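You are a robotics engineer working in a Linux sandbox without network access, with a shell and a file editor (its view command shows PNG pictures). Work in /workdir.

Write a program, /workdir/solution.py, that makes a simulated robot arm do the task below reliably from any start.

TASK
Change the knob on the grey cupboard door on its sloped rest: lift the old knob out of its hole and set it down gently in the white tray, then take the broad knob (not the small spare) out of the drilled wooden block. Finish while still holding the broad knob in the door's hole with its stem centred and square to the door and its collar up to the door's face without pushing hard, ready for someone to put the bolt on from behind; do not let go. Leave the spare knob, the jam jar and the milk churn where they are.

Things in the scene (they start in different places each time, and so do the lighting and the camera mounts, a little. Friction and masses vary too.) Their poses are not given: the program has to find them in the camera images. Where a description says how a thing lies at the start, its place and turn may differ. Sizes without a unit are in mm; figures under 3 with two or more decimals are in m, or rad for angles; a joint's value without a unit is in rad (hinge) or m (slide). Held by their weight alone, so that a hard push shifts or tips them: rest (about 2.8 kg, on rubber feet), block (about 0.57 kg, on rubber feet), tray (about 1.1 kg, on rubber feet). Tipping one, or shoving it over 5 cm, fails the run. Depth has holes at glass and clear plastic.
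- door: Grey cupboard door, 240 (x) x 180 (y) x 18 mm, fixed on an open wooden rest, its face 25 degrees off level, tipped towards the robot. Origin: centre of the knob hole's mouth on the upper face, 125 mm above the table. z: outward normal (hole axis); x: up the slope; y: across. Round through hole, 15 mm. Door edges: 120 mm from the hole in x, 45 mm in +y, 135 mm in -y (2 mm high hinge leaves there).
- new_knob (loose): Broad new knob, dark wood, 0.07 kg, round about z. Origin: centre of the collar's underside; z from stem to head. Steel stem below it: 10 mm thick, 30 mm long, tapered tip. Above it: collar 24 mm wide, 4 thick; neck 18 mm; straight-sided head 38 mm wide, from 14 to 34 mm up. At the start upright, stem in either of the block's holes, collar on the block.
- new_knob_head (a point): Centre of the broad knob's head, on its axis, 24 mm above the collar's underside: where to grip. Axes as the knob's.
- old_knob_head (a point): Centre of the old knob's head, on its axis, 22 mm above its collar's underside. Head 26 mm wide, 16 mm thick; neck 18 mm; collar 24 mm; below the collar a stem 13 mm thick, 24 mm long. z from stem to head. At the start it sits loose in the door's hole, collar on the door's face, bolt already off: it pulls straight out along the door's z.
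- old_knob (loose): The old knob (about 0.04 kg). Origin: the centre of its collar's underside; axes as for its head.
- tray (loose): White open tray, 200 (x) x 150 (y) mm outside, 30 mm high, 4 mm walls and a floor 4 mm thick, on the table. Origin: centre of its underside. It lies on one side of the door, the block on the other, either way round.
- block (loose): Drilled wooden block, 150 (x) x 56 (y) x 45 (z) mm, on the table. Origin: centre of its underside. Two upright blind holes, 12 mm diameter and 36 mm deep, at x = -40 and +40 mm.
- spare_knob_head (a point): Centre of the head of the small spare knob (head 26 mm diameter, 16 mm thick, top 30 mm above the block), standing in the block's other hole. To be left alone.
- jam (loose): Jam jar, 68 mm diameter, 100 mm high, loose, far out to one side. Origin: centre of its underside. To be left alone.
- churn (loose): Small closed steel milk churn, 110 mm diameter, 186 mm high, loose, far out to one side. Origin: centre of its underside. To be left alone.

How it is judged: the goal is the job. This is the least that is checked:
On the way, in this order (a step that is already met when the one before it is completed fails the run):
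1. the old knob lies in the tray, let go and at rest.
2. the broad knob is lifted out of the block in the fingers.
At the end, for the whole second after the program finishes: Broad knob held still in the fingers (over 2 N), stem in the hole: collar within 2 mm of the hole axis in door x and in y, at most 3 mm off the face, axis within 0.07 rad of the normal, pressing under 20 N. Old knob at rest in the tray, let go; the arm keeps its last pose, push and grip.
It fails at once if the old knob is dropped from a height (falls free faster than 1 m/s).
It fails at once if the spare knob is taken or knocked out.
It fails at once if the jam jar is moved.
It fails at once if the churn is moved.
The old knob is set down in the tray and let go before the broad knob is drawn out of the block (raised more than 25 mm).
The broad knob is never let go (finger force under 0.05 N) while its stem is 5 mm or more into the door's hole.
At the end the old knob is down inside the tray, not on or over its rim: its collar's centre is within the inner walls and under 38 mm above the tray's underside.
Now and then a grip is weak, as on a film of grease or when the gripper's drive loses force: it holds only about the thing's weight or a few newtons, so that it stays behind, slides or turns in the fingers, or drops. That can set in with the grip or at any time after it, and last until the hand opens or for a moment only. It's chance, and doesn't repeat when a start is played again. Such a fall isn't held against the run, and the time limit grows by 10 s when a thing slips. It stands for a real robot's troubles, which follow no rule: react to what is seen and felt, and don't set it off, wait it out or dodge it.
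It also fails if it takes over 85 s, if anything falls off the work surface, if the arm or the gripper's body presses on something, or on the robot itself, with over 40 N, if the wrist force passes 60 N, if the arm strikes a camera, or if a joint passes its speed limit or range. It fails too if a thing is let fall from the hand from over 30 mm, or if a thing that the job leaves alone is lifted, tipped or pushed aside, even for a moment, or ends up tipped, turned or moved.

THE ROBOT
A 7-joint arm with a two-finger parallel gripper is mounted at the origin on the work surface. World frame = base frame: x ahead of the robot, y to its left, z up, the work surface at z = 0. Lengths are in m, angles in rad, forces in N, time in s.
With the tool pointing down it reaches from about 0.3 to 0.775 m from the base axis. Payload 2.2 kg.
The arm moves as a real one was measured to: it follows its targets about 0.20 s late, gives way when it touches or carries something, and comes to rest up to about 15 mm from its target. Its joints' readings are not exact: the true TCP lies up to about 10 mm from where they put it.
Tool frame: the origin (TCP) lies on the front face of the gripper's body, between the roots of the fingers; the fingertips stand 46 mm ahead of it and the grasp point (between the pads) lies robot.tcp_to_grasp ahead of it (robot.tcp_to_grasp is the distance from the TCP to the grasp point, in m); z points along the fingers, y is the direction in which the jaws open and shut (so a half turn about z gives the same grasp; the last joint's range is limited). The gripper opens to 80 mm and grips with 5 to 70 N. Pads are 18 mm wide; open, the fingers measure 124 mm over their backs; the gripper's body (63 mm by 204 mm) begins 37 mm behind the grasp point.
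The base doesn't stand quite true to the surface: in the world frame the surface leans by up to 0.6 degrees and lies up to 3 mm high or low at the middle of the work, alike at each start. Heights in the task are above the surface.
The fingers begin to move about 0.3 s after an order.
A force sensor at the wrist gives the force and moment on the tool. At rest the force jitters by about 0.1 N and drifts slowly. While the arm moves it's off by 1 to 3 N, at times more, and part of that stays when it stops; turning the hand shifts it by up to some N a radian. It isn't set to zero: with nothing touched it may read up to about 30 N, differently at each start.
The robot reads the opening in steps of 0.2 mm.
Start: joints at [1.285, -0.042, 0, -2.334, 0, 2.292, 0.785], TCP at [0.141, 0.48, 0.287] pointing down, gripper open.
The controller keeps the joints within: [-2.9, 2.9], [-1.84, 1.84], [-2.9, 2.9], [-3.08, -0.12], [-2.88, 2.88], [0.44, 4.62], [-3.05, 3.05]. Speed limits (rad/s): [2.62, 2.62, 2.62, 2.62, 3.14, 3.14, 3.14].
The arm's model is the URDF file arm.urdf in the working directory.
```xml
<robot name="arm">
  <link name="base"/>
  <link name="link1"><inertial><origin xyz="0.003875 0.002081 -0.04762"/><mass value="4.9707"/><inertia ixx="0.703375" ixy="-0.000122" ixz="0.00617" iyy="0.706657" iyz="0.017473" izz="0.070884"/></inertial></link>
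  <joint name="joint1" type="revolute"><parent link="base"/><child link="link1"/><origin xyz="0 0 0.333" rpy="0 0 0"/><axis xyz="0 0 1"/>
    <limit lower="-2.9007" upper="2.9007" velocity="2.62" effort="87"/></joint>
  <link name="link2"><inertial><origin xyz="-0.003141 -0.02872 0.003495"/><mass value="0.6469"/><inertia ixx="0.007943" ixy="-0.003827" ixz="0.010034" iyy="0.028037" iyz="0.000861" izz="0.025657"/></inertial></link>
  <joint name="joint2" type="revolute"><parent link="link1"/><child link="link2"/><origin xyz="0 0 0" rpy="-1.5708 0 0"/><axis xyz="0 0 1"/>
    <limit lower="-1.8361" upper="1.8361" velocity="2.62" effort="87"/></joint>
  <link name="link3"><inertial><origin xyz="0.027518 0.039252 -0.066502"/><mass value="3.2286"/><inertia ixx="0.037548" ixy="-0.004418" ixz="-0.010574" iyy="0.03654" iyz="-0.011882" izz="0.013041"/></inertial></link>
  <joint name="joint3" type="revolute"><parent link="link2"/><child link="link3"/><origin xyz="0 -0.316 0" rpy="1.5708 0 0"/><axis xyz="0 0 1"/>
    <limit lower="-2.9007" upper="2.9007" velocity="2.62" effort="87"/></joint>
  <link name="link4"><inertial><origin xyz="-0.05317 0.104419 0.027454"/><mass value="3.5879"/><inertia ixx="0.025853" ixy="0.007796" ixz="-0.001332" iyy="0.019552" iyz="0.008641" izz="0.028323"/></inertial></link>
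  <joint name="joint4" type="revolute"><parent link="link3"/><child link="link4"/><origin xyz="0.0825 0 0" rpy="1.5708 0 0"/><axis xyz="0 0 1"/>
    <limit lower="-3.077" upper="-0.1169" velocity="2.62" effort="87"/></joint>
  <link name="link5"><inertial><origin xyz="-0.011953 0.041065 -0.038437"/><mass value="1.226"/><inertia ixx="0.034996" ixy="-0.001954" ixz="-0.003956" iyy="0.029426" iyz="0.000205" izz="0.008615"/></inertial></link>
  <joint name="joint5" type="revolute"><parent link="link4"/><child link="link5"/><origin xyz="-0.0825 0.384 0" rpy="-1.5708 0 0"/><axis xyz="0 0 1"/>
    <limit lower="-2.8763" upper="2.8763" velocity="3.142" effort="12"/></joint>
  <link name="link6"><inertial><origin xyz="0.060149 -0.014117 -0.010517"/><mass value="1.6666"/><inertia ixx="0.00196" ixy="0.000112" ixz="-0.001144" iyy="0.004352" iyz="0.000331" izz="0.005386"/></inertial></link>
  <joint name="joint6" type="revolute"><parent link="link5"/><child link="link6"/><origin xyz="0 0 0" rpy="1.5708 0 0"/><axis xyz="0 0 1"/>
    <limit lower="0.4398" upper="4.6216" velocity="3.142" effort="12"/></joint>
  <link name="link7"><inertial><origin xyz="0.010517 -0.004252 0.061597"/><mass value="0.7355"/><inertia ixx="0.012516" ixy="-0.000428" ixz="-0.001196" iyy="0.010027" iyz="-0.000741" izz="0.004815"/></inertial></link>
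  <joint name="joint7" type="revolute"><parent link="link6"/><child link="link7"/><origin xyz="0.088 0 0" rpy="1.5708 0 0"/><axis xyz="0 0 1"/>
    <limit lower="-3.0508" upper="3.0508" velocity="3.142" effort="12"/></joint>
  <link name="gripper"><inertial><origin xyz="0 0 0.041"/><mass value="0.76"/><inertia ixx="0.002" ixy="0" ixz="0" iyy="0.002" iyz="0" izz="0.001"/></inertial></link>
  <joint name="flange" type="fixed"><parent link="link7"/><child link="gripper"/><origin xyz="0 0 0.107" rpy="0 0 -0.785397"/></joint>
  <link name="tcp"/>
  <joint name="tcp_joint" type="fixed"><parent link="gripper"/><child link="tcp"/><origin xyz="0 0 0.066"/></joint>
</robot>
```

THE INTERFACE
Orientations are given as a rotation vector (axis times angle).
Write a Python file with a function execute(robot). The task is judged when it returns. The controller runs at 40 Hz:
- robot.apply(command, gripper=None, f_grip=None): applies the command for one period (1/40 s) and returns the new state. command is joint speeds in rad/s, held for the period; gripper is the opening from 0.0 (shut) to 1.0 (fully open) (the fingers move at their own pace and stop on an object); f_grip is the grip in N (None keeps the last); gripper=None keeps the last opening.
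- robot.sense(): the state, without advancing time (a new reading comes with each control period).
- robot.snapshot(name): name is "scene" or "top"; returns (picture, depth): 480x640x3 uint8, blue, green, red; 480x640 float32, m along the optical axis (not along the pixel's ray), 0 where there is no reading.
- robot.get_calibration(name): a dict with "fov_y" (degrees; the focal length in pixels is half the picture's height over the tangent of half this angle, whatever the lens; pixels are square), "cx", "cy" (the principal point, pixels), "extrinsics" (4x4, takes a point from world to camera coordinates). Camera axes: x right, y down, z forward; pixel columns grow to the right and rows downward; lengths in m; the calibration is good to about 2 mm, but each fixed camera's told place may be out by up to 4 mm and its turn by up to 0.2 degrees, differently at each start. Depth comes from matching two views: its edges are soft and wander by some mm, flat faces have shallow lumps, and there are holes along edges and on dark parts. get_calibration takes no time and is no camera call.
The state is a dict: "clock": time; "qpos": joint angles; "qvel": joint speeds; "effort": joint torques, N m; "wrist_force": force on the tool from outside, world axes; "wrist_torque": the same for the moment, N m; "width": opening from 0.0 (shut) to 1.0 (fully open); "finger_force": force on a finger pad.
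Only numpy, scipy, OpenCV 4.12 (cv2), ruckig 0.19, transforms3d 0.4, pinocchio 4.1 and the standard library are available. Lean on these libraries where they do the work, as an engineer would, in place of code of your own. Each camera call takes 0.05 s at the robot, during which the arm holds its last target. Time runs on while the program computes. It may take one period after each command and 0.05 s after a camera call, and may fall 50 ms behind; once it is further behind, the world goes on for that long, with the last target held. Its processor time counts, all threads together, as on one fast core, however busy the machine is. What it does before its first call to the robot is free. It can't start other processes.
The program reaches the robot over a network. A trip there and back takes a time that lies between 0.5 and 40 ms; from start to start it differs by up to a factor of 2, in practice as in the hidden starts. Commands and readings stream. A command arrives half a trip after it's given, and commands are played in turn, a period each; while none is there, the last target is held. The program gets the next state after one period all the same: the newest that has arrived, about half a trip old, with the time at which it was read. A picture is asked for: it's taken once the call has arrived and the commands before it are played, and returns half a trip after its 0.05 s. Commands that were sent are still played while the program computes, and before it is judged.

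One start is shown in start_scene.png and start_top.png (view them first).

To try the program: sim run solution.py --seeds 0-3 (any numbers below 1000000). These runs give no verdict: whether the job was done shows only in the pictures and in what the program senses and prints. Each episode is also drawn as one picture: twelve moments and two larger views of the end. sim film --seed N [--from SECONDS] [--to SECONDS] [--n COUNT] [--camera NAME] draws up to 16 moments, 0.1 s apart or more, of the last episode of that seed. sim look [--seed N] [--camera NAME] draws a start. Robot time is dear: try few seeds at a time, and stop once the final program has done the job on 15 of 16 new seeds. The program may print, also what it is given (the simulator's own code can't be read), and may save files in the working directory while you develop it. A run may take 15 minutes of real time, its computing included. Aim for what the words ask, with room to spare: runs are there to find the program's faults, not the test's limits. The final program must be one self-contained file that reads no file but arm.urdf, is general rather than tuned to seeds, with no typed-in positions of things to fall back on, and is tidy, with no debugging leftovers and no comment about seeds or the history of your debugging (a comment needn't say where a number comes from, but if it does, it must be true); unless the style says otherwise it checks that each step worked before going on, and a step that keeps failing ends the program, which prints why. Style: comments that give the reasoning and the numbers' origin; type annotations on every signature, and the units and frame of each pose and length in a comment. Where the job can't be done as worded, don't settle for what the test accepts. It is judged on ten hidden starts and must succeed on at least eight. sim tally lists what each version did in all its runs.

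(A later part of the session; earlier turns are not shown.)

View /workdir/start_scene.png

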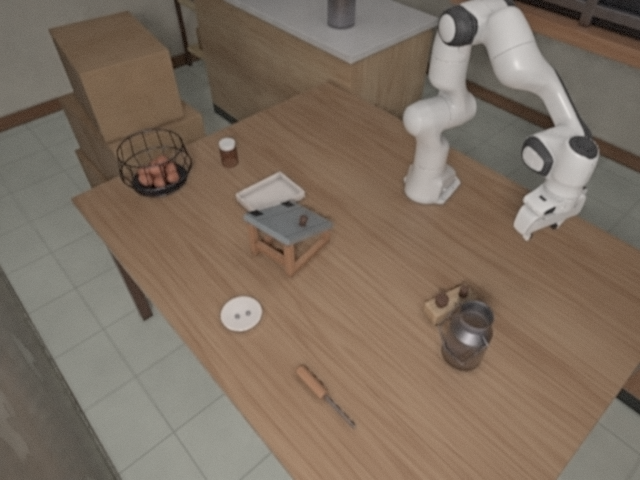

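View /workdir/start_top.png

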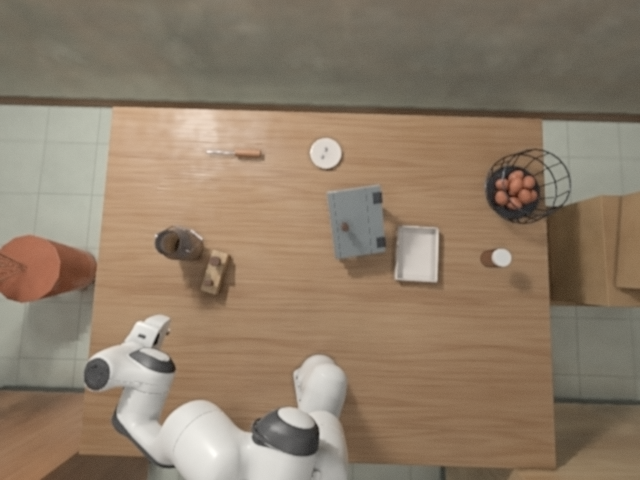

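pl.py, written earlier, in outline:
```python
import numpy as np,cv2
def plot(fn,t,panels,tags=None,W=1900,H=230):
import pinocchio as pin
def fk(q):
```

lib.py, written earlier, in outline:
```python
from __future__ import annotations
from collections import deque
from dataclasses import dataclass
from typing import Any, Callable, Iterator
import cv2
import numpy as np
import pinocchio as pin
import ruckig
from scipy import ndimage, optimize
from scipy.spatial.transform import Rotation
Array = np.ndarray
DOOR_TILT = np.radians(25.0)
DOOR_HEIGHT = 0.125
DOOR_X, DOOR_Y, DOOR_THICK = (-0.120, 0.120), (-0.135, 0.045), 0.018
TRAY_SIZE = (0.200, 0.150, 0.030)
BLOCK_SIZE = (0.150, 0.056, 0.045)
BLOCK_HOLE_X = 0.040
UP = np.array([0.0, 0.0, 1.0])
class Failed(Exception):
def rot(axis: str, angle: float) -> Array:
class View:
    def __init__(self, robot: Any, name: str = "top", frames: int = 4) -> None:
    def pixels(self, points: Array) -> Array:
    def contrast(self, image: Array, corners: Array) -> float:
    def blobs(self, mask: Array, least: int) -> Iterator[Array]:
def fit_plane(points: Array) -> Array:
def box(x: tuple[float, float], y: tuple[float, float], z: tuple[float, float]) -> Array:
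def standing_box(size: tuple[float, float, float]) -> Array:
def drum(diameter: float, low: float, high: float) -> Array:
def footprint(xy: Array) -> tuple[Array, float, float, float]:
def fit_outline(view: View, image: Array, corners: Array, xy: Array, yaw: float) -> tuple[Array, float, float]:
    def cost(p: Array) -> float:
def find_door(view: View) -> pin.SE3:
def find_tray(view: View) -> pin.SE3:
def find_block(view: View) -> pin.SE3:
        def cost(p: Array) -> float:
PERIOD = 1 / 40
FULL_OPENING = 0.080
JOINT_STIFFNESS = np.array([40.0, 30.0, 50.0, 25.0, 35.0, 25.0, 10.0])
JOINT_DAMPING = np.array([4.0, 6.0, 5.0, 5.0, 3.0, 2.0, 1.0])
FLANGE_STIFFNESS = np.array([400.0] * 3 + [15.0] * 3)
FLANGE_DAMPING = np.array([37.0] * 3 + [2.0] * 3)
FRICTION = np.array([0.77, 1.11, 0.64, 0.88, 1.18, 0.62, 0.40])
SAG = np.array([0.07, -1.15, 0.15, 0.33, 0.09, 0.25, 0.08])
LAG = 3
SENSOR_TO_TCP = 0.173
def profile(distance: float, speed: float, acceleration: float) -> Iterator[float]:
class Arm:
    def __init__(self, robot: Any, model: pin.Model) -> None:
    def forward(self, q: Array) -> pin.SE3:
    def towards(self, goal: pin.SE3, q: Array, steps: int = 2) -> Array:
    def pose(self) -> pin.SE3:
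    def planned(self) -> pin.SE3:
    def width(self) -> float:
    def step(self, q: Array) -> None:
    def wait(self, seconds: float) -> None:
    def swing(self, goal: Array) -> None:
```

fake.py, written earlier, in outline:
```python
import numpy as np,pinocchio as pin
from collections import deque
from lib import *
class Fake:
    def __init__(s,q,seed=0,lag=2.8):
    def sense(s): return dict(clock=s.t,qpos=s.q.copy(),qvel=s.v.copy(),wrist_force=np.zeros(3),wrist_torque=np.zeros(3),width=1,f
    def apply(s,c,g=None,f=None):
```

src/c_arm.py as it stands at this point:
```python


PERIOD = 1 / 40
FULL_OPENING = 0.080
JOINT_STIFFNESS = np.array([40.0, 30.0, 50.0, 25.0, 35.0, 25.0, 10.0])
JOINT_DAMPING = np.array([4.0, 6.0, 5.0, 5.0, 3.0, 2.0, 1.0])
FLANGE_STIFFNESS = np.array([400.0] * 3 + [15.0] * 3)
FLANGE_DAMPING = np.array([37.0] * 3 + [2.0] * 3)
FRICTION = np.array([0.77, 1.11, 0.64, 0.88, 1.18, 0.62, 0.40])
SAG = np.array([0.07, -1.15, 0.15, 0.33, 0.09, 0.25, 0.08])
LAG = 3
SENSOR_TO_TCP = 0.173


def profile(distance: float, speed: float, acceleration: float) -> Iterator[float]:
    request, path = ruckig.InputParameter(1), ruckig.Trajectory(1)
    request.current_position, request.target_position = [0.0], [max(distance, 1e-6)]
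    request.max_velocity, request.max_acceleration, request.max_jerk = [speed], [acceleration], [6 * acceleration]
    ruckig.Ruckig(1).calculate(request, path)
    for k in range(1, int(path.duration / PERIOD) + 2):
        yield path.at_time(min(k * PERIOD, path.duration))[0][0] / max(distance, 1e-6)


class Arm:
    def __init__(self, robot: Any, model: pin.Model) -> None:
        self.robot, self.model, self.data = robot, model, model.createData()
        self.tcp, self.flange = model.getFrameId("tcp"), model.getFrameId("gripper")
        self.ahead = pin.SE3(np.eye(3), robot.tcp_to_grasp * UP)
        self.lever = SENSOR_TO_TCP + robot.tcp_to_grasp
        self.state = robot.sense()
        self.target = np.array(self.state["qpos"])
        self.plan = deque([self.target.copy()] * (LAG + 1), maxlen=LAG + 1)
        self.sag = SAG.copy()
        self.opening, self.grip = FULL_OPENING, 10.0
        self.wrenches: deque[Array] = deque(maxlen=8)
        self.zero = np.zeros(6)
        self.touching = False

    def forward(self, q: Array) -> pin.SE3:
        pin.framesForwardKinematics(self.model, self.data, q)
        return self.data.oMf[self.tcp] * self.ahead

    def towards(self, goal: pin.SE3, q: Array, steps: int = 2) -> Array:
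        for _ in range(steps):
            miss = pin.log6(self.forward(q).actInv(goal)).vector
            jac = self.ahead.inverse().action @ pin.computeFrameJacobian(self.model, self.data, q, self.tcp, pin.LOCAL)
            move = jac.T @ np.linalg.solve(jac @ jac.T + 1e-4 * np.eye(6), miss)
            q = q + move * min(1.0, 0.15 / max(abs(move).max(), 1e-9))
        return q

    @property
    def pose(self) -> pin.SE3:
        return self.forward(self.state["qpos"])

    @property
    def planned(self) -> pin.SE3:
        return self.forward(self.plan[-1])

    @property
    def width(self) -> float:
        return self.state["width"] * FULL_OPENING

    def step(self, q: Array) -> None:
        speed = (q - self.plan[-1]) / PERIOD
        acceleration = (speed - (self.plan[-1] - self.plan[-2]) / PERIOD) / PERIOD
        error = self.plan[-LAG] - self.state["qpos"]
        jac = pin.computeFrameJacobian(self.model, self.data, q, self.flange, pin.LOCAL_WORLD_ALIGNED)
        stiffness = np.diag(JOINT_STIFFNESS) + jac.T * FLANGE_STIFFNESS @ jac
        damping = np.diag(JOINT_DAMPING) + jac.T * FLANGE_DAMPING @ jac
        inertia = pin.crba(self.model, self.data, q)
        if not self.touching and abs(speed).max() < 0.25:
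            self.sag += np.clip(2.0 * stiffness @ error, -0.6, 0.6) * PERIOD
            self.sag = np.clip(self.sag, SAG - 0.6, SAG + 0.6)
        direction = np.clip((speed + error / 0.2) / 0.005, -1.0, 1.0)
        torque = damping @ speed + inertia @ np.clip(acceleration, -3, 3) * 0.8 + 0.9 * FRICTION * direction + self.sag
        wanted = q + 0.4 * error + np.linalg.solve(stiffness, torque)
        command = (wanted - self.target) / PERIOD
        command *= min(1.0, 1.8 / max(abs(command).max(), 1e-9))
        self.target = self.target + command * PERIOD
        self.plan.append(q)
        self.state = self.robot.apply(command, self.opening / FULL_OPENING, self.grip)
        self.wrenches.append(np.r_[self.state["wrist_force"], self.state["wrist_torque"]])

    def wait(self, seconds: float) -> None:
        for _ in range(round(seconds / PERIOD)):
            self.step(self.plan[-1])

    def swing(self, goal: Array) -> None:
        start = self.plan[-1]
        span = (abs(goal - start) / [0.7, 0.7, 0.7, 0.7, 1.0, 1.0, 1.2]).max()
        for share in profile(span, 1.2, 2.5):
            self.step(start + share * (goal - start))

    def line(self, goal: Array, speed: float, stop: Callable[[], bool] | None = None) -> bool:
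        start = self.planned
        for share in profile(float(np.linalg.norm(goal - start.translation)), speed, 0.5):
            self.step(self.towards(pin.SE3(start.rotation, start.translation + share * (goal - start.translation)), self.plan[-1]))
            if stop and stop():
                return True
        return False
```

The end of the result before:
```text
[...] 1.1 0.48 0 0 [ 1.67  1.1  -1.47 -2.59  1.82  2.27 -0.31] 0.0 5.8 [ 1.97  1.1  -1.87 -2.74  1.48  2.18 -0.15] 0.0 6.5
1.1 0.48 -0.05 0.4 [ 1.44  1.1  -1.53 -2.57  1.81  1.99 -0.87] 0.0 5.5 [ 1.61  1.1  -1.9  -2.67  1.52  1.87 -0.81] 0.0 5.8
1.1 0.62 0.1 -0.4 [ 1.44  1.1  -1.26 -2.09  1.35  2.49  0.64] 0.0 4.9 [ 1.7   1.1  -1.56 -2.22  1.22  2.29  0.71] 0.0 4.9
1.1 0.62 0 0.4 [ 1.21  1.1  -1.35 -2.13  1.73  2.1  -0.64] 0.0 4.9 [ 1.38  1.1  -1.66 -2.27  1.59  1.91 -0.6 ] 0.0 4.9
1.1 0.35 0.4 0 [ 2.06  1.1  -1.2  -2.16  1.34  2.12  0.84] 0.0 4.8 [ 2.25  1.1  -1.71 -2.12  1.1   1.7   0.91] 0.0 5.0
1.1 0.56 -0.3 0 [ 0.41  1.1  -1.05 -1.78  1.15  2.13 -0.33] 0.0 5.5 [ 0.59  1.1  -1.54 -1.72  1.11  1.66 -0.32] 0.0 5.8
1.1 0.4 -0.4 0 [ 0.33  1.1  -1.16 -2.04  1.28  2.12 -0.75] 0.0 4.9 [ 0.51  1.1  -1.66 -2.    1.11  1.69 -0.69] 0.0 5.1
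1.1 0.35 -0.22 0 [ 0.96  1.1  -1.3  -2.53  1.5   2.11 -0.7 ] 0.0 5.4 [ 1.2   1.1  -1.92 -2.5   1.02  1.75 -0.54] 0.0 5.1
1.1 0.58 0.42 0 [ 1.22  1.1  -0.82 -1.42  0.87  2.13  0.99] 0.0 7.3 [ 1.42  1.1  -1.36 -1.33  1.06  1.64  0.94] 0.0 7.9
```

```bash
cd /workdir; python - <<'E'
s=open('src/c_arm.py').read()
s=s.replace('''            miss = pin.log6(self.forward(q).actInv(goal)).vector
''','''            miss = np.r_[pin.log6(self.forward(q).actInv(goal)).vector, 0.2 * (SHOULDER_LEAN - q[1])]
''').replace('''            move = jac.T @ np.linalg.solve(jac @ jac.T + 1e-4 * np.eye(6), miss)
''','''            jac = np.vstack([jac, 0.2 * np.eye(7)[1]])
            move = np.linalg.solve(jac.T @ jac + 1e-5 * np.eye(7), jac.T @ miss)
''').replace("LAG = 3\n","LAG = 3\nSHOULDER_LEAN = 1.0\n")
s=s[:s.index("    def line(")]+'''    def joints_for(self, goal: pin.SE3) -> Array:
        azimuth = np.arctan2(goal.translation[1], goal.translation[0])
        seed = np.array([azimuth + 1.4, SHOULDER_LEAN, -1.6, -2.2, 1.1, 2.0, 0.0])
        turn = self.forward(seed).rotation.T @ goal.rotation
        seed[6] = np.arctan2(turn[1, 0] - turn[0, 1], turn[0, 0] + turn[1, 1])
        q = self.towards(goal, seed, 25)
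        q[6] = (q[6] + np.pi) % (2 * np.pi) - np.pi
        return q

    def tare(self, seconds: float = 0.3) -> None:
        self.wait(seconds)
        self.zero = np.mean(self.wrenches, axis=0)

    def load(self, samples: int = 2) -> Array:
        wrench = np.mean(list(self.wrenches)[-samples:], axis=0) - self.zero
        force, moment = wrench.reshape(2, 3) @ self.pose.rotation
        return np.array([moment[1] / self.lever, -moment[0] / self.lever, force[2]])

    def give(self, axes: tuple[float, float]) -> Array:
        side = self.load()[:2] * axes
        side -= np.clip(side, -0.2, 0.2)
        return self.planned.rotation[:, :2] @ np.clip(0.010 * side, -0.025, 0.025) * PERIOD

    def line(self, move: Array, speed: float, stop: Callable[[], bool] | None = None, yielding: bool = False) -> bool:
        goal, done = self.planned, 0.0
        for share in profile(float(np.linalg.norm(move)), speed, 0.4):
            goal.translation += (share - done) * move + (self.give((1, 1)) if yielding else 0.0)
            done = share
            self.step(self.towards(goal, self.plan[-1]))
            if stop and stop():
                return True
        return False

    def go(self, point: Array, speed: float) -> None:
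        self.line(point - self.planned.translation, speed)

    def touch(self, reach: float, speed: float, force: float = 3.5, yielding: bool = False) -> Array | None:
        self.touching = True
        met = self.line(reach * self.planned.rotation[:, 2], speed, lambda: self.load()[2] < -force, yielding)
        if not met:
            self.wait(LAG * PERIOD)
            met = self.load()[2] < -force
        self.touching = False
        return self.pose.translation if met else None

    def open_to(self, opening: float, clear: float) -> None:
        self.opening = opening
        for _ in range(80):
            if self.width >= clear:
                return
            self.wait(PERIOD)
        raise Failed("the fingers did not open")

    def pinch(self, size: float, grip: float = 10.0, rate: float = 0.025) -> float:
        self.grip, self.touching = grip, True
        self.opening = self.width
        goal, calm = self.planned, 0
        for _ in range(200):
            self.opening = max(self.opening - rate * PERIOD, 0.0)
            goal.translation += self.give((0, 1))
            self.step(self.towards(goal, self.plan[-1]))
            shut = self.opening < self.width - rate * 0.3 - 0.004 or self.opening == 0
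            calm = calm + 1 if (shut or self.state["finger_force"] > 0.7 * grip) and abs(self.load()[1]) < 0.4 else 0
            if calm >= 6:
                break
        self.opening, self.touching = 0.0, False
        return self.width
'''
open('src/c_arm.py','w').write(s)
E
cat > dev.py <<'E'


import pickle, time, sys, traceback
_real = execute
class _P:
    def __init__(s, r): s.r = r; s.log = []; s.tcp_to_grasp = r.tcp_to_grasp; s.shots = []; s.arm=None
    def sense(s): return s.r.sense()
    def get_calibration(s, n): return s.r.get_calibration(n)
    def snapshot(s, n):
        x = s.r.snapshot(n); s.shots.append((len(s.log), n, x)); return x
    def apply(s, c, g=None, f=None):
        fr = sys._getframe(1); a = fr.f_locals.get('self'); names = []
        while fr and fr.f_code.co_name != 'execute':
            names.append(fr.f_code.co_name); fr = fr.f_back
        if 'FAULT' in globals(): g, f = FAULT(s, names, g, f)
        st = s.r.apply(c, g, f)
        s.log.append(dict(st, qc=a.target, ref=a.plan[-LAG], g=g, f=f, zero=a.zero, sag=a.sag.copy(), tag='/'.join([n for n in names[::-1] if n not in ('step','wait','line','run','attempt')][-2:])))
        return st
def execute(robot):
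    np.set_printoptions(precision=4, suppress=True, linewidth=150)
    p = _P(robot)
    try: _real(p)
    except Exception: traceback.print_exc(file=sys.stdout)
    cal = {n: robot.get_calibration(n) for n in ('top', 'scene')}
    key = '%04d' % (abs(cal['top']['extrinsics'][0, 3]) * 1e7 % 1e4)
    print('log', key)
    pickle.dump(dict(log=p.log, shots=p.shots, cal=cal), open('data/r_%s.pkl' % key, 'wb'))
E
cat > e2_body.py <<'E'

def wiggle(arm,force):
    out=[];y=arm.planned.rotation[:,1]; p0=arm.planned.translation; arm.touching=True
    for s in(1,-1):
        arm.line(s*.016*y,.008,lambda:s*arm.load()[1]<-force); arm.wait(.35)
        w=(np.mean(arm.wrenches,0)-arm.zero).reshape(2,3)@arm.pose.rotation; out.append((w,arm.pose.translation))
    arm.go(p0,.015); arm.touching=False
    dw=out[0][0]-out[1][0]
    print('wiggle',dw[0],dw[1],'rx',dw[1,2]/(-dw[1,0]/arm.lever)*1e3,'play',(out[0][1]-out[1][1])@y*1e3)
def execute(robot):
    model=pin.buildModelFromUrdf('arm.urdf')
    V=View(robot); D=find_door(V); T=find_tray(V); B=find_block(V); arm=Arm(robot,model)
    Z=D.rotation[:,2]; R=D.rotation@rot('x',np.pi); loc=lambda:D.actInv(arm.pose.translation)*1e3
    arm.swing(arm.joints_for(pin.SE3(R,D.translation+.1*Z)))
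    arm.line(-.055*Z,.1); arm.tare()
    p=arm.touch(.06,.02); print('touch',loc())
    arm.opening=.065
    arm.go(p+.0134*Z,.04); arm.tare()
    print('w',arm.pinch(.026),loc()); wiggle(arm,3)
    arm.open_to(.045,.036); q=arm.plan[-1].copy(); q[6]+=np.pi/2; arm.swing(q); arm.tare()
    print('w',arm.pinch(.026),loc()); wiggle(arm,3)
    off=arm.pose.translation-D.translation-.022*Z; print('off',off*1e3)
    arm.open_to(.045,.036); arm.line(.004*arm.planned.rotation[:,0],.02); arm.tare()
    print('w',arm.pinch(.026),loc()); wiggle(arm,3)
    arm.open_to(.06,.04); arm.line(.11*Z,.15)
    head=B.act(np.array([.04,0,.069]))+off
    yaw=np.arctan2(B.rotation[1,0],B.rotation[0,0]); yaw=(yaw+np.pi/2)%np.pi-np.pi/2
    R=rot('z',yaw+np.pi/2*np.sign(head[1]))@rot('x',np.pi)
    arm.swing(arm.joints_for(pin.SE3(R,np.r_[head[:2],.26]))); arm.go(head+.035*UP,.18); arm.tare()
    p=arm.touch(.065,.02); print('touch',(arm.pose.translation+.0154*UP-head)*1e3)
    arm.go(p+.0154*UP,.04); arm.tare()
    print('w',arm.pinch(.038),(arm.pose.translation-head)*1e3); wiggle(arm,1.5)
    arm.open_to(.06,.05); arm.wait(.3)
E
cat > pr.py <<'E'
from pl import *
import pickle,sys
r=pickle.load(open('data/r_%s.pkl'%sys.argv[1],'rb')); L=r['log']
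if len(sys.argv)>2: L=[l for l in L if float(sys.argv[2])<=l['clock']<=float(sys.argv[3])]
A=lambda k:np.array([l[k] for l in L]); P=[fk(q) for q in A('qpos')]; Q=[fk(q) for q in A('ref')]
W=np.array([((np.r_[l['wrist_force'],l['wrist_torque']]-l['zero']).reshape(2,3)@p.rotation).ravel() for l,p in zip(L,P)])
E=P[-1]
pan=[('err tool xyz mm',[p.rotation.T@(p.translation-q.translation)*1e3 for p,q in zip(P,Q)],-5,5),('rot err',[pin.log3(q.rotation.T@p.rotation)*1e3 for p,q in zip(P,Q)],-15,15),('F',W[:,:3],-12,6),('Fside from M, Mz*100',np.c_[W[:,4]/.21,-W[:,3]/.21,W[:,5]*100],-5,5),('w,ff,g',np.c_[A('width')*80,A('finger_force'),A('g')*80]),('sag',A('sag'))]
if len(sys.argv)>2: pan[-1]=('pos in last tool frame',[E.actInv(p.translation)*1e3 for p in P],-8,8)
plot('pics/r.png',A('clock'),pan,list(A('tag')))
E
cat src/a_head.py src/b_see.py src/c_arm.py e2_body.py dev.py > e2.py; sim run e2.py --seeds 2-4
```

```text
seed 2: ran (41.57 s, 0.13 s of it while the program computed)
  peaks (forces smoothed over 0.04 s; joint_speed as a share of its limit): {'wrist_N': 13.25, 'joint_speed': 0.47}
  printed:
    door [0.5888 0.0743] -0.2757266773814214 [0.5707 0.0737] -0.2866658496192399 0.2287909984588623
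    tray [0.4943 0.3156] -0.20256322830473472 0.01622652411460876 [0.4934 0.3136] -0.20993258216715088 0.2201799899339676
    block [ 0.3994 -0.3981] 0.1538764089345932 0.06324779987335205 -0.20150249124255648 0.013565077766439587
      knobs [ 0.403  -0.3944 -0.1696] -0.43947942554950714
      knobs [ 0.3997 -0.3989  2.9017] -0.7425302863121033
    touch [ 0.0741 -0.117  16.8984]
    w 0.025544347826086958 [ 0.3494 -0.2093 30.6208]
    wiggle [-0.3685 -5.9034 -0.4767] [ 1.3707 -0.0727  0.0101] rx -1.5569961290836207 play 2.9242533302200466
    w 0.025544347826086958 [ 0.4498  0.0675 30.3528]
    wiggle [ 0.1257 -5.2737  4.8992] [1.2759 0.0128 0.0052] rx -0.8655263264595822 play 2.717812865545269
    off [-2.26    0.7445  8.0786]
    w 0.025544347826086958 [ 0.6085 -4.1962 30.3855]
    wiggle [-0.126  -6.4769  4.2126] [1.5622 0.0202 0.0359] rx -4.828983336778054 play 3.046167601192566
    touch [0.2199 0.3662 1.8015]
    w 0.037556273291925464 [0.0132 0.3475 2.2392]
    wiggle [ 1.6713 -3.485   1.8063] [ 0.808   0.3667 -0.0005] rx 0.12591001474661412 play 2.4764783042080953
    log 7085
seed 3: ran (42.13 s, 0.15 s of it while the program computed)
  peaks (forces smoothed over 0.04 s; joint_speed as a share of its limit): {'wrist_N': 12.69, 'joint_speed': 0.47}
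  printed:
    door [0.5144 0.0503] 0.038379515637928956 [0.4994 0.0506] 0.05830362427024427 0.1933859884738922
    tray [0.3846 0.339 ] 0.01486704477050238 0.0051483690738678145 [0.3866 0.3388] 0.013977107382976865 0.19163838028907776
    block [ 0.4667 -0.2574] 0.14633028209209442 0.061195243149995804 -0.215291274102551 0.010768115407802904
      knobs [ 0.4645 -0.2585 -0.2098] -0.665526956319809
      knobs [ 0.4683 -0.2542  2.8449] -0.4187665283679962
    touch [ 0.1826 -0.1245 11.2911]
    w 0.02493614906832298 [ 0.2406 -1.2425 25.0246]
    wiggle [-0.5105 -6.5964 -5.0195] [ 1.4949 -0.081  -0.0601] rx 8.453883858578255 play 3.123855219196693
    w 0.025696397515527953 [ 9.1667 -0.6099 25.5397]
    wiggle [ 0.873  -6.1361  5.5758] [ 1.4568  0.1959 -0.0166] rx 2.4043220579472533 play 1.432342608960929
    off [ 6.9788 -0.3512  7.101 ]
    w 0.025696397515527953 [ 9.7356 -4.6695 24.8504]
    wiggle [ 0.8111 -6.1994  5.3721] [1.5258 0.203  0.0208] rx -2.8747323225362122 play 2.7211649281557704
    touch [0.0739 0.2163 2.4284]
    w 0.037556273291925464 [-4.0296  1.1154  2.4038]
    wiggle [ 1.594  -4.1755  2.5791] [0.9772 0.3513 0.0178] rx -3.828869897269448 play 2.070118224022889
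    log 5880
seed 4: ran (41.9 s, 0.14 s of it while the program computed)
  peaks (forces smoothed over 0.04 s; joint_speed as a share of its limit): {'wrist_N': 13.26, 'joint_speed': 0.47}
  printed:
    door [0.5845 0.0428] -0.3138670524578576 [0.5642 0.046 ] -0.29615726057457625 0.2085985690355301
    tray [0.4522 0.2833] -0.012706341034931512 0.01249230802059173 [0.4499 0.2795] -0.017484024246024292 0.19568340480327606
    block [ 0.4725 -0.3624] 0.15041720867156982 0.06165950372815132 -0.20233526171542415 0.008077966773003764
      knobs [ 0.475  -0.3563 -0.0867] -0.3601090610027313
      knobs [ 0.4723 -0.3603  2.9766] -0.6235457360744476
    touch [ 0.0279 -0.0827 13.8365]
    w 0.025544347826086958 [ 0.4029  2.9535 27.7336]
    wiggle [-0.162  -5.9163 -0.4322] [ 1.417  -0.0353 -0.0355] rx 5.271716166469543 play 2.9864270640383723
    w 0.025544347826086958 [ 6.9584  2.796  27.317 ]
    wiggle [ 0.1392 -5.1384  5.7619] [1.2676 0.0284 0.0132] rx -2.1917894281508117 play 2.5325786008706404
    off [5.3248 1.5178 8.0064]
    w 0.025544347826086958 [ 7.0571 -1.5163 27.2898]
    wiggle [ 0.1655 -6.5825  4.3672] [1.5895 0.0663 0.0367] rx -4.8615022843034685 play 3.0806354341437037
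    touch [0.0884 0.3578 2.2364]
    w 0.037556273291925464 [0.8841 0.4429 2.7458]
    wiggle [ 1.6479 -3.8425  2.2935] [ 0.8934  0.3759 -0.0015] rx 0.3600775627473109 play 2.500706602565099
    log 1928
seed 2 drawn, picture: /workdir/pics/film_11_2.png
seed 3 drawn, picture: /workdir/pics/film_11_3.png
seed 4 drawn, picture: /workdir/pics/film_11_4.png
3 run
```

```bash
cd /workdir; python pr.py 5880
```

View /workdir/pics/r.png

View /workdir/pics/film_11_4.png

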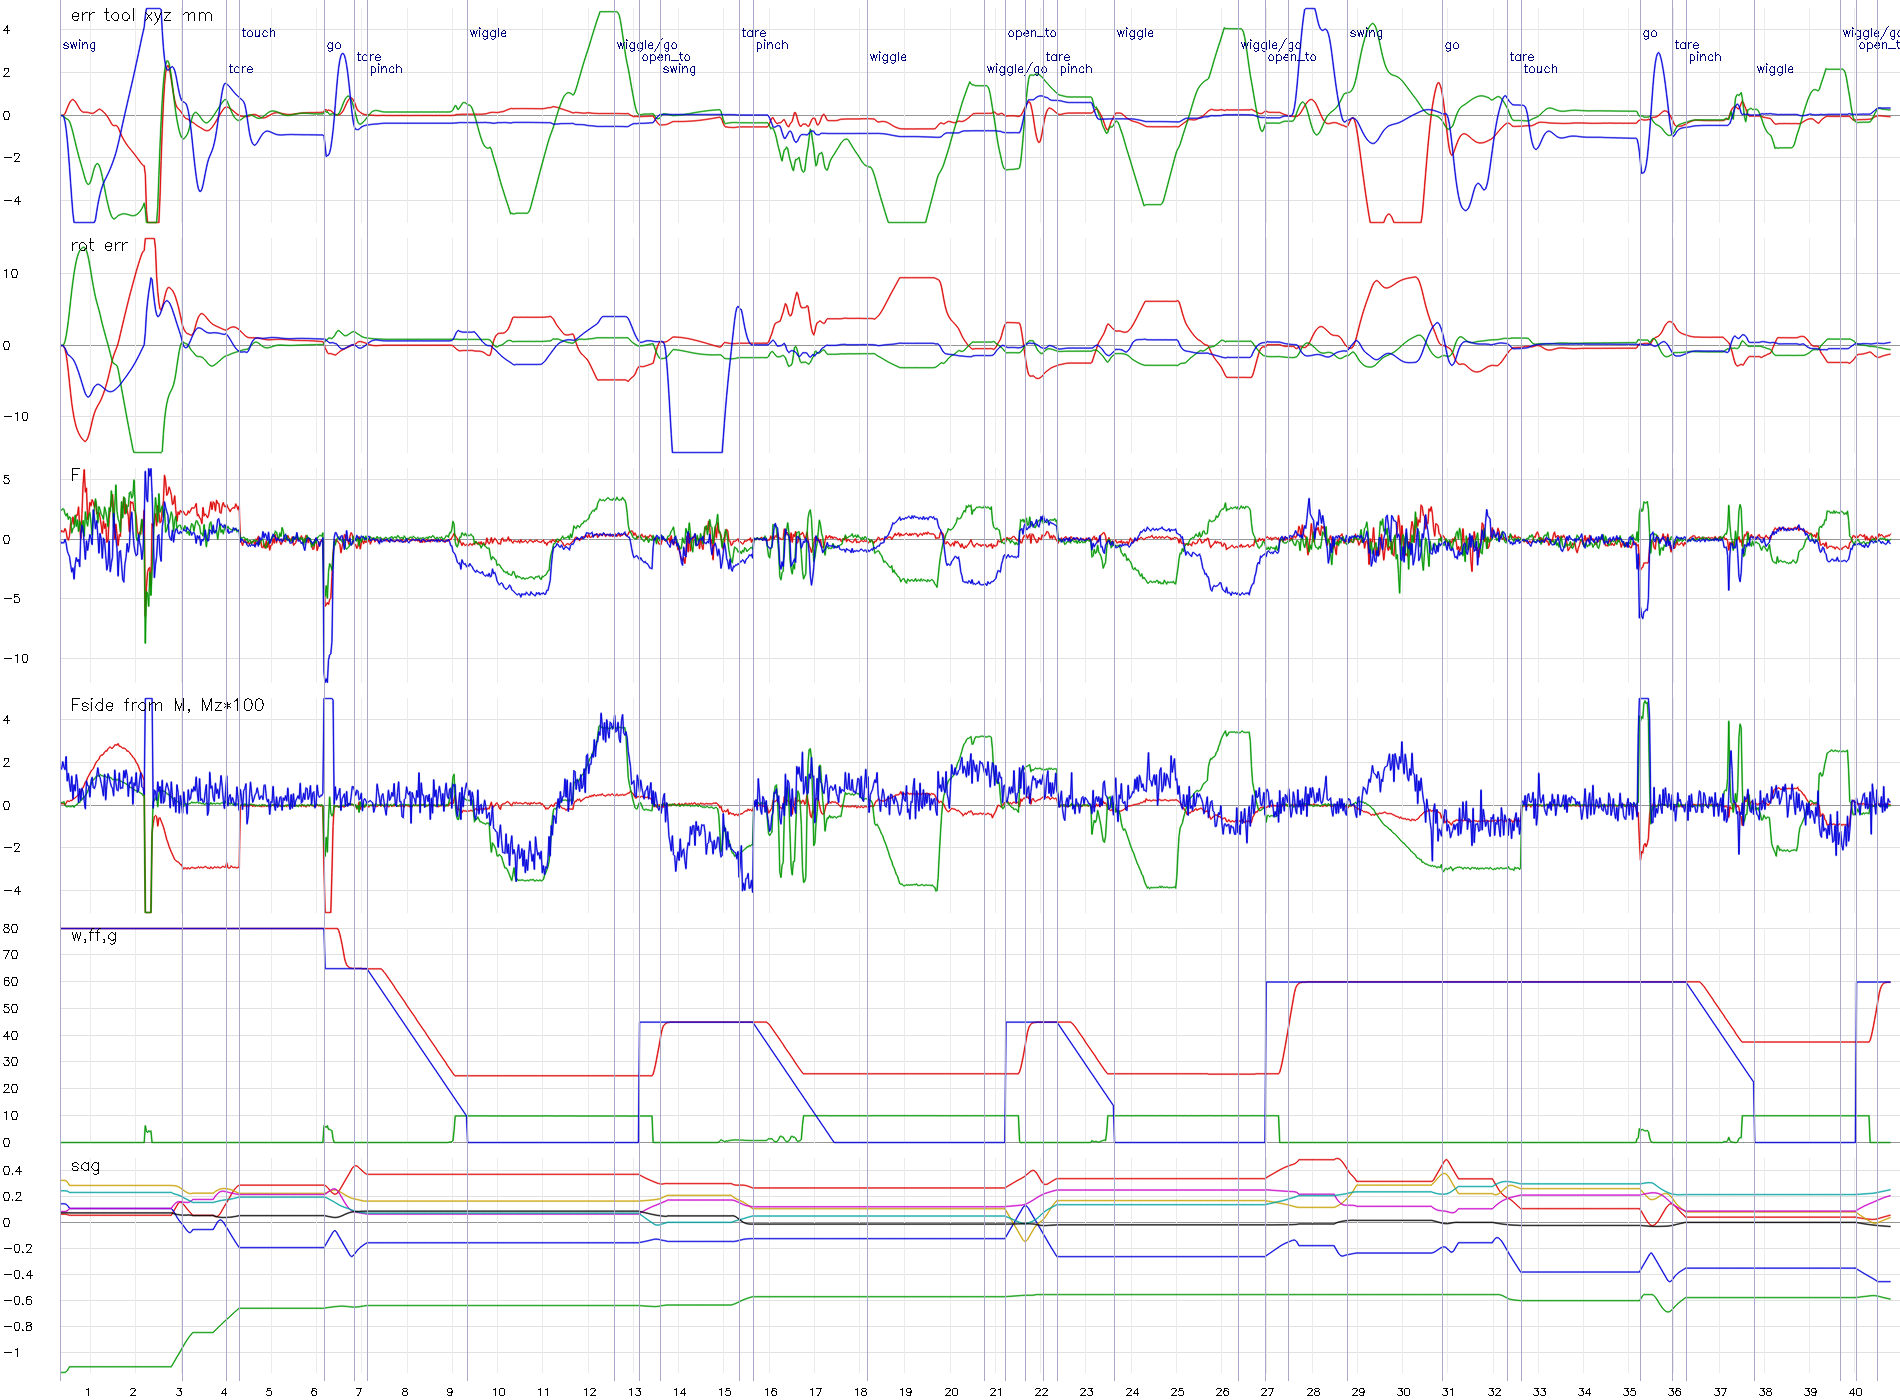

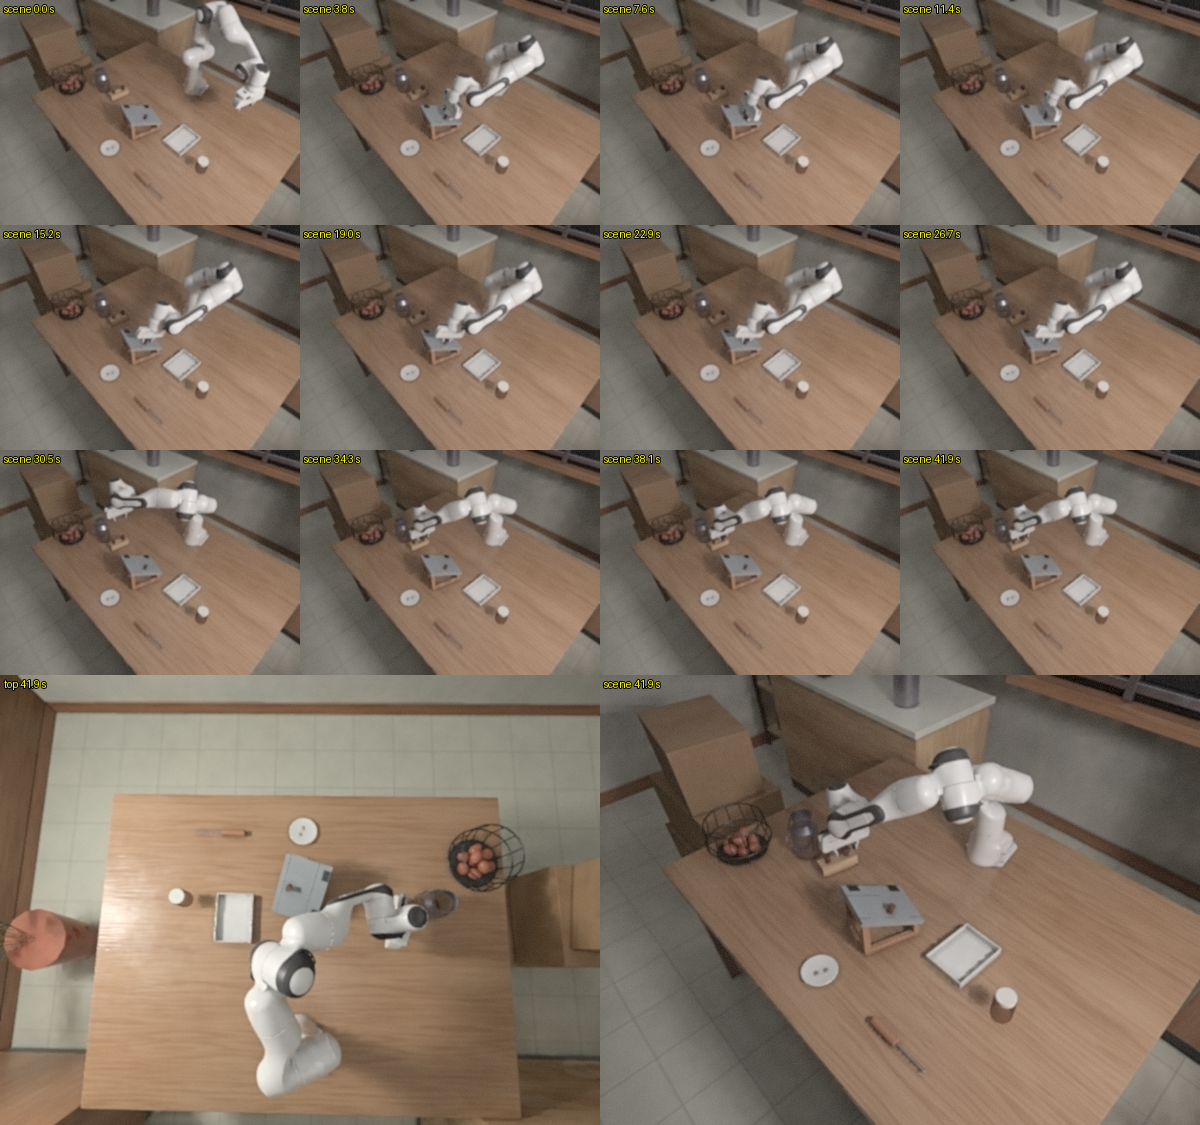

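```bash
cd /workdir; cat src/a_head.py src/b_see.py src/c_arm.py > lib.py; cat > a5.py <<'E'
from pl import *
from lib import *
import pickle,glob,sys
from scipy.signal import savgol_filter as sg
np.set_printoptions(precision=3,suppress=True,linewidth=170)
for f in sorted(glob.glob('data/r_*')):
    L=pickle.load(open(f,'rb'))['log']; A=lambda k:np.array([l[k] for l in L])
    q=A('qpos');v=A('qvel');a=sg(v,5,2,1,.025,axis=0); qc=A('qc'); n=np.arange(len(q)); t=A('clock')
    Js=[pin.computeFrameJacobian(m,d,x,m.getFrameId('gripper'),pin.LOCAL_WORLD_ALIGNED).copy() for x in q]
    g=np.array([pin.computeGeneralizedGravity(m,d,x).copy() for x in q]); res=[]
    for lag in np.arange(1.5,4.5,.25):
        e=np.array([np.interp(n-lag,n,qc[:,j]) for j in range(7)]).T-q
        ts=np.array([(np.diag(JOINT_STIFFNESS)+J.T*FLANGE_STIFFNESS@J)@x-(np.diag(JOINT_DAMPING)+J.T*FLANGE_DAMPING@J)@y for J,x,y in zip(Js,e,v)])
        res.append(((A('effort')-g-ts).std(0).mean(),lag,ts))
    r,lag,ts=min(res,key=lambda x:x[0]); print(f,r,lag)
    tau=ts-np.array([pin.rnea(m,d,*x).copy() for x in zip(q,v,a)])+g
    free=(A('finger_force')<.01)&(t>3)
    out=[]
    for j in range(7):
        k=free&(abs(v[:,j])>.01); X=np.c_[np.sign(v[:,j]),np.ones(len(t)),v[:,j],a[:,j]][k]
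        c=np.linalg.lstsq(X,tau[k,j],rcond=None)[0]; out.append(np.r_[c,(X@c-tau[k,j]).std()])
    print(np.array(out).T)
from fake import Fake
q0=np.array([1.285,-0.042,0,-2.334,0,2.292,0.785]); a=Arm(Fake(q0),m)
low=lambda x,y:min(a.forward(x+u*(y-x)).translation[2] for u in np.linspace(0,1,20))
for x,y,yaw in((.48,.1,-.4),(.48,0,0),(.48,-.05,.4),(.62,.1,-.4),(.62,0,.4)):
    R=rot('z',yaw)@rot('y',-.436); q=a.joints_for(pin.SE3(R@rot('x',np.pi),np.array([x,y,.125])+.14*R[:,2]))
    print(q,a.forward(q).translation,round(low(q0,q),3),[round(low(q,a.joints_for(pin.SE3(rot('x',np.pi),np.array([*p,.26])))),3) for p in((.35,.4),(.56,-.3),(.4,-.4),(.35,-.22),(.55,.42))])
E
python a5.py
```

```text
data/r_1928.pkl 0.0992940327409603 3.25
[[ 0.955  0.     0.873  0.782  1.168  0.579  0.404]
 [ 0.253  0.    -0.403  0.322  0.16   0.267  0.024]
 [-0.399  0.    -0.368  1.94   0.261  0.142 -0.021]
 [ 0.025  0.    -0.018  0.203  0.022  0.002  0.014]
 [ 0.279    nan  0.155  0.125  0.035  0.063  0.037]]
data/r_5880.pkl 0.09872050170268218 3.25
[[  0.899   0.094   0.822   0.773   1.169   0.588   0.419]
 [  0.284   0.094  -0.358   0.287   0.158   0.237   0.042]
 [ -0.081 -19.409  -0.114   1.242   0.154   0.251  -0.071]
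 [  0.084  -2.336   0.001   0.12    0.015   0.027   0.013]
 [  0.205   0.007   0.153   0.095   0.024   0.068   0.033]]
data/r_7085.pkl 0.10119039719173469 3.25
[[ 0.992  0.216  0.83   0.757  1.166  0.58   0.403]
 [ 0.243  0.216 -0.421  0.361  0.161  0.266  0.017]
 [-0.532 -4.281 -0.266  2.635  0.3    0.138 -0.008]
 [ 0.002  0.23  -0.017  0.23   0.022  0.002  0.015]
 [ 0.313  0.     0.157  0.176  0.036  0.067  0.04 ]]
[ 2.265  1.    -1.804 -2.659  1.072  2.405  0.833] [0.426 0.123 0.252] 0.052 [np.float64(0.251), np.float64(0.252), np.float64(0.252), np.float64(0.249), np.float64(0.252)]
[ 2.039  1.    -1.936 -2.755  1.39   2.273 -0.122] [ 0.421 -0.     0.252] 0.051 [np.float64(0.252), np.float64(0.252), np.float64(0.252), np.float64(0.252), np.float64(0.252)]
[ 1.673  1.    -1.955 -2.673  1.443  1.952 -0.79 ] [ 0.426 -0.073  0.252] 0.06 [np.float64(0.252), np.float64(0.252), np.float64(0.252), np.float64(0.251), np.float64(0.252)]
[ 1.726  1.    -1.556 -2.234  1.123  2.357  0.757] [0.566 0.123 0.252] 0.079 [np.float64(0.25), np.float64(0.249), np.float64(0.25), np.float64(0.252), np.float64(0.247)]
[ 1.401  1.    -1.659 -2.273  1.517  1.986 -0.595] [ 0.566 -0.023  0.252] 0.079 [np.float64(0.251), np.float64(0.252), np.float64(0.251), np.float64(0.252), np.float64(0.249)]
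numpy/_core/_methods.py:222: RuntimeWarning: Degrees of freedom <= 0 for slice
  ret = _var(a, axis=axis, dtype=dtype, out=out, ddof=ddof,
numpy/_core/_methods.py:180: RuntimeWarning: invalid value encountered in divide
  arrmean = um.true_divide(arrmean, div, out=arrmean,
numpy/_core/_methods.py:214: RuntimeWarning: invalid value encountered in scalar divide
  ret = ret.dtype.type(ret / rcount)
```

```bash
cd /workdir; python - <<'E'
s=open('src/c_arm.py').read()
s=s.replace("FRICTION = np.array([0.77, 1.11, 0.64, 0.88, 1.18, 0.62, 0.40])","FRICTION = np.array([0.88, 1.11, 0.80, 0.80, 1.17, 0.58, 0.40])")
s=s.replace("SAG = np.array([0.07, -1.15, 0.15, 0.33, 0.09, 0.25, 0.08])","SAG = np.array([0.25, -0.7, -0.33, 0.30, 0.16, 0.24, 0.03])")
a=s.index("    def swing("); b=s.index("    def joints_for")
s=s[:a]+'''    def swing(self, goal: Array, bend: Array | None = None, stop: Callable[[], bool] | None = None) -> bool:
        start = self.plan[-1]
        bend = (start + goal) / 2 if bend is None else bend
        span = 2 * (np.maximum(abs(bend - start), abs(goal - bend)) / [0.8, 0.8, 0.8, 0.8, 1.0, 1.0, 1.2]).max()
        for u in profile(span, 1.5, 2.0):
            self.step((1 - u) ** 2 * start + 2 * u * (1 - u) * bend + u ** 2 * goal)
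            if stop and stop():
                return True
        return False

'''+s[b:]
s=s.replace('''    def open_to(''','''    def sideways(self, direction: Array, force: float, reach: float = 0.012) -> Array | None:
        axis = direction @ self.planned.rotation
        self.touching = True
        met = self.line(reach * direction, 0.007, lambda: self.load()[:2] @ axis[:2] < -force)
        self.touching = False
        return self.pose.translation if met else None

    def pad_offset(self, force: float) -> float:
        start, moments = self.planned, []
        for sign in (1, -1):
            self.sideways(sign * start.rotation[:, 1], force, 0.016)
            self.touching = True
            self.wait(0.35)
            moments.append(np.mean(self.wrenches, axis=0)[3:] @ self.pose.rotation)
        self.go(start.translation, 0.015)
        self.touching = False
        change = moments[0] - moments[1]
        print('  pad', change, -self.lever * change[2] / change[0])
        return -self.lever * change[2] / change[0] if abs(change[0]) > force * self.lever else 0.0

    def open_to(''')
open('src/c_arm.py','w').write(s)
E
cat > src/d_job.py <<'E'


FLIP = rot("x", np.pi)
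TIP = 0.0086
TRAVEL = 0.26


class Job:
    def __init__(self, robot: Any, model: pin.Model) -> None:
        self.robot = robot
        self.first = View(robot)
        self.door, self.tray, self.block = find_door(self.first), find_tray(self.first), find_block(self.first)
        self.arm = Arm(robot, model)
        self.offset = np.zeros(3)
        self.normal = self.door.rotation[:, 2]

    def holds(self, size: float) -> bool:
        return abs(self.arm.width - size) < 0.003

    def jaw_yaw(self, point: Array, yaws: Array) -> float:
        view = self.first
        tall = view.points[view.work & (view.height > point[2] + 0.037 - 0.02) & (view.height < 0.22)][:, :2] - point[:2]
        tall = tall[np.linalg.norm(tall, axis=1) < 0.2]
        tall = np.vstack([tall, [1.0, 1.0]])
        room = [np.linalg.norm(np.maximum(abs(tall @ rot("z", yaw)[:2, :2]) - [0.102, 0.0315], 0.0), axis=1).min() for yaw in yaws]
        best = int(np.argmax(np.minimum(room, 0.035)))
        print('  room', np.round(room, 3), best)
        if room[best] < 0.008:
            raise Failed("there is no room for the hand")
        return float(yaws[best])

    def hover(self, point: Array, yaw: float) -> None:
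        arm = self.arm
        options = [arm.joints_for(pin.SE3(rot("z", yaw + half) @ FLIP, np.r_[point[:2], TRAVEL])) for half in (np.pi / 2, -np.pi / 2)]
        arm.swing(min(options, key=lambda q: abs(q[6] - arm.plan[-1][6]) + 5 * (abs(q[6]) > 2.6)))

    def run(self) -> None:
        arm, n = self.arm, self.normal
        loc = lambda: self.door.actInv(arm.pose.translation) * 1e3
        goal = arm.joints_for(pin.SE3(self.door.rotation @ FLIP, self.door.translation + 0.14 * n))
        bend = arm.plan[-1].copy()
        bend[[0, 2]] = goal[[0, 2]]
        bend[6] = (bend[6] + goal[6]) / 2
        arm.swing(bend)
        arm.swing(goal)
        arm.line(-0.095 * n, 0.15)
        arm.tare()
        face = arm.touch(0.06, 0.02)
        arm.opening = 0.066
        arm.go(face + (0.022 - TIP) * n, 0.04)
        arm.tare()
        print('pinch', arm.pinch(0.026), loc())
        arm.open_to(0.062, 0.05)
        q = arm.plan[-1].copy()
        q[6] += np.pi / 2 * (1 if q[6] < 0.3 else -1)
        arm.swing(q)
        arm.tare()
        print('pinch', arm.pinch(0.026), loc())
        mouth = pin.SE3(arm.planned.rotation, arm.pose.translation - 0.022 * n)
        self.offset = mouth.translation - self.door.translation
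        arm.grip = 50.0
        arm.wait(0.4)
        arm.line(0.034 * n, 0.03, yielding=True)
        arm.go(mouth.translation + 0.14 * n, 0.15)
        print('pulled', arm.width, arm.state['finger_force'])
        # tray
        spot = self.tray.translation + 0.050 * UP
        yaw = np.arctan2(self.tray.rotation[1, 0], self.tray.rotation[0, 0])
        spread = np.radians([0, 10, -10, 20, -20, 30, -30, 40, -40])
        self.hover(spot + self.offset, self.jaw_yaw(spot, yaw + spread))
        arm.go(spot + self.offset + 0.022 * UP, 0.2)
        arm.tare()
        floor = arm.touch(0.06, 0.015, 2.5)
        print('floor', floor - spot - self.offset, arm.width, arm.state['finger_force'])
        arm.touching = True
        arm.go(floor, 0.02)
        arm.grip = 8.0
        arm.wait(0.3)
        for w in np.linspace(arm.width, arm.width + 0.006, 12):
            arm.opening = w
            arm.wait(PERIOD)
        arm.open_to(0.062, 0.055)
        arm.touching = False
        arm.go(np.r_[floor[:2], TRAVEL], 0.25)
        # block
        head = self.block.act(np.array([BLOCK_HOLE_X, 0.0, BLOCK_SIZE[2] + 0.024]))
        yaw = np.arctan2(self.block.rotation[1, 0], self.block.rotation[0, 0])
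        self.hover(head + self.offset, self.jaw_yaw(head, yaw + spread))
        View(self.robot, frames=2)
        arm.go(head + self.offset + 0.025 * UP, 0.2)
        arm.tare()
        top = arm.touch(0.055, 0.02)
        arm.go(top + (0.024 - TIP) * UP, 0.04)
        arm.tare()
        print('pinch', arm.pinch(0.038, rate=0.018), (arm.pose.translation - head - self.offset) * 1e3)
        aside = arm.pad_offset(1.5)
        arm.grip = 50.0
        arm.wait(0.4)
        arm.line(0.038 * UP, 0.03, yielding=True)
        arm.go(np.r_[arm.planned.translation[:2], TRAVEL], 0.2)
        print('lifted', arm.width, arm.state['finger_force'])
        seat = mouth.translation + 0.024 * n - aside * mouth.rotation[:, 0]
        arm.swing(arm.joints_for(pin.SE3(mouth.rotation, seat + 0.116 * n)))
        arm.go(seat + 0.043 * n, 0.15)
        arm.tare()
        end = arm.touch(0.055, 0.018, yielding=True)
        print('seat', (end - seat) @ mouth.rotation * 1e3, arm.width, arm.state['finger_force'])
        centre = end + 0.002 * n
        arm.go(centre, 0.02)
        for axis in (0, 1, 0):
            way = mouth.rotation[:, axis]
            a, b = arm.sideways(way, 0.8), arm.sideways(-way, 0.8)
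            centre = centre + way * (((a + b) / 2 - centre) @ way)
            print('chord', (a - b) @ way * 1e3, (centre - seat) @ mouth.rotation * 1e3)
            arm.go(centre, 0.012)
        arm.wait(0.3)
        end = arm.touch(0.008, 0.005, 2.0)
        arm.touching = True
        arm.wait(0.6)
        print('end', (arm.pose.translation - centre) @ mouth.rotation * 1e3, arm.load(8), arm.width, arm.state['finger_force'])


def execute(robot: Any) -> None:
    model = pin.buildModelFromUrdf("arm.urdf")
    try:
        Job(robot, model).run()
    except Failed as reason:
        print("Stopped:", reason)
E
cat > mk.sh <<'E'
cat src/a_head.py src/b_see.py src/c_arm.py src/d_job.py > lib.py; cat lib.py dev.py > t.py
E
sh mk.sh; cat > a6.py <<'E'
from pl import *
from lib import *
from fake import Fake
np.set_printoptions(precision=3,suppress=True,linewidth=170)
q0=np.array([1.285,-0.042,0,-2.334,0,2.292,0.785]); a=Arm(Fake(q0),m)
for x,y,yaw in((.48,.1,-.4),(.48,0,0),(.48,-.05,.4),(.62,.1,-.4),(.62,0,.4)):
    R=rot('z',yaw)@rot('y',-.436); q=a.joints_for(pin.SE3(R@rot('x',np.pi),np.array([x,y,.125])+.14*R[:,2]))
    b=q0.copy(); b[[0,2]]=q[[0,2]]; U=np.linspace(0,1,11)
    print(a.forward(b).translation,np.array([a.forward(b+u*(q-b)).translation[2] for u in U]))
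    for q2 in(-.042,-.3):
      b[1]=q2
      print('   bez',np.array([a.forward((1-u)**2*q0+2*u*(1-u)*b+u*u*q).translation[2] for u in U]))
    b[4]=q[4]*.3;b[1]=-.042;b[3]=-1.9;b[5]=1.9
    print('   bez',np.array([a.forward((1-u)**2*q0+2*u*(1-u)*b+u*u*q).translation[2] for u in U]))
E
python a6.py
```

```text
[0.442 0.224 0.225] [0.225 0.224 0.223 0.222 0.222 0.223 0.225 0.228 0.234 0.242 0.252]
   bez [0.25  0.243 0.224 0.203 0.186 0.177 0.179 0.19  0.208 0.229 0.252]
   bez [0.25  0.265 0.257 0.236 0.21  0.19  0.181 0.184 0.199 0.222 0.252]
   bez [0.25  0.271 0.274 0.268 0.258 0.249 0.243 0.241 0.241 0.244 0.252]
[0.491 0.055 0.222] [0.222 0.223 0.223 0.223 0.224 0.225 0.226 0.23  0.235 0.242 0.252]
   bez [0.25  0.242 0.223 0.2   0.183 0.176 0.179 0.191 0.209 0.23  0.252]
   bez [0.25  0.264 0.254 0.23  0.204 0.185 0.177 0.183 0.198 0.222 0.252]
   bez [0.25  0.27  0.273 0.266 0.257 0.251 0.248 0.249 0.25  0.25  0.252]
[ 0.476 -0.134  0.222] [0.222 0.224 0.227 0.228 0.23  0.231 0.233 0.235 0.239 0.244 0.252]
   bez [0.25  0.242 0.223 0.202 0.186 0.181 0.186 0.198 0.215 0.234 0.252]
   bez [0.25  0.264 0.254 0.231 0.206 0.189 0.184 0.192 0.208 0.229 0.252]
   bez [0.25  0.27  0.274 0.268 0.261 0.258 0.258 0.261 0.262 0.259 0.252]
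[0.488 0.088 0.23 ] [0.23  0.233 0.237 0.24  0.243 0.245 0.247 0.249 0.25  0.251 0.252]
   bez [0.25  0.245 0.231 0.215 0.203 0.197 0.2   0.212 0.228 0.244 0.252]
   bez [0.25  0.267 0.267 0.254 0.238 0.224 0.218 0.222 0.233 0.246 0.252]
   bez [0.25  0.273 0.282 0.282 0.278 0.273 0.27  0.268 0.265 0.26  0.252]
[ 0.48  -0.122  0.228] [0.228 0.232 0.237 0.24  0.243 0.246 0.247 0.249 0.25  0.251 0.252]
   bez [0.25  0.244 0.23  0.213 0.2   0.195 0.2   0.212 0.228 0.244 0.252]
   bez [0.25  0.266 0.264 0.249 0.232 0.219 0.215 0.22  0.233 0.246 0.252]
   bez [0.25  0.273 0.281 0.281 0.279 0.277 0.277 0.278 0.276 0.268 0.252]
```

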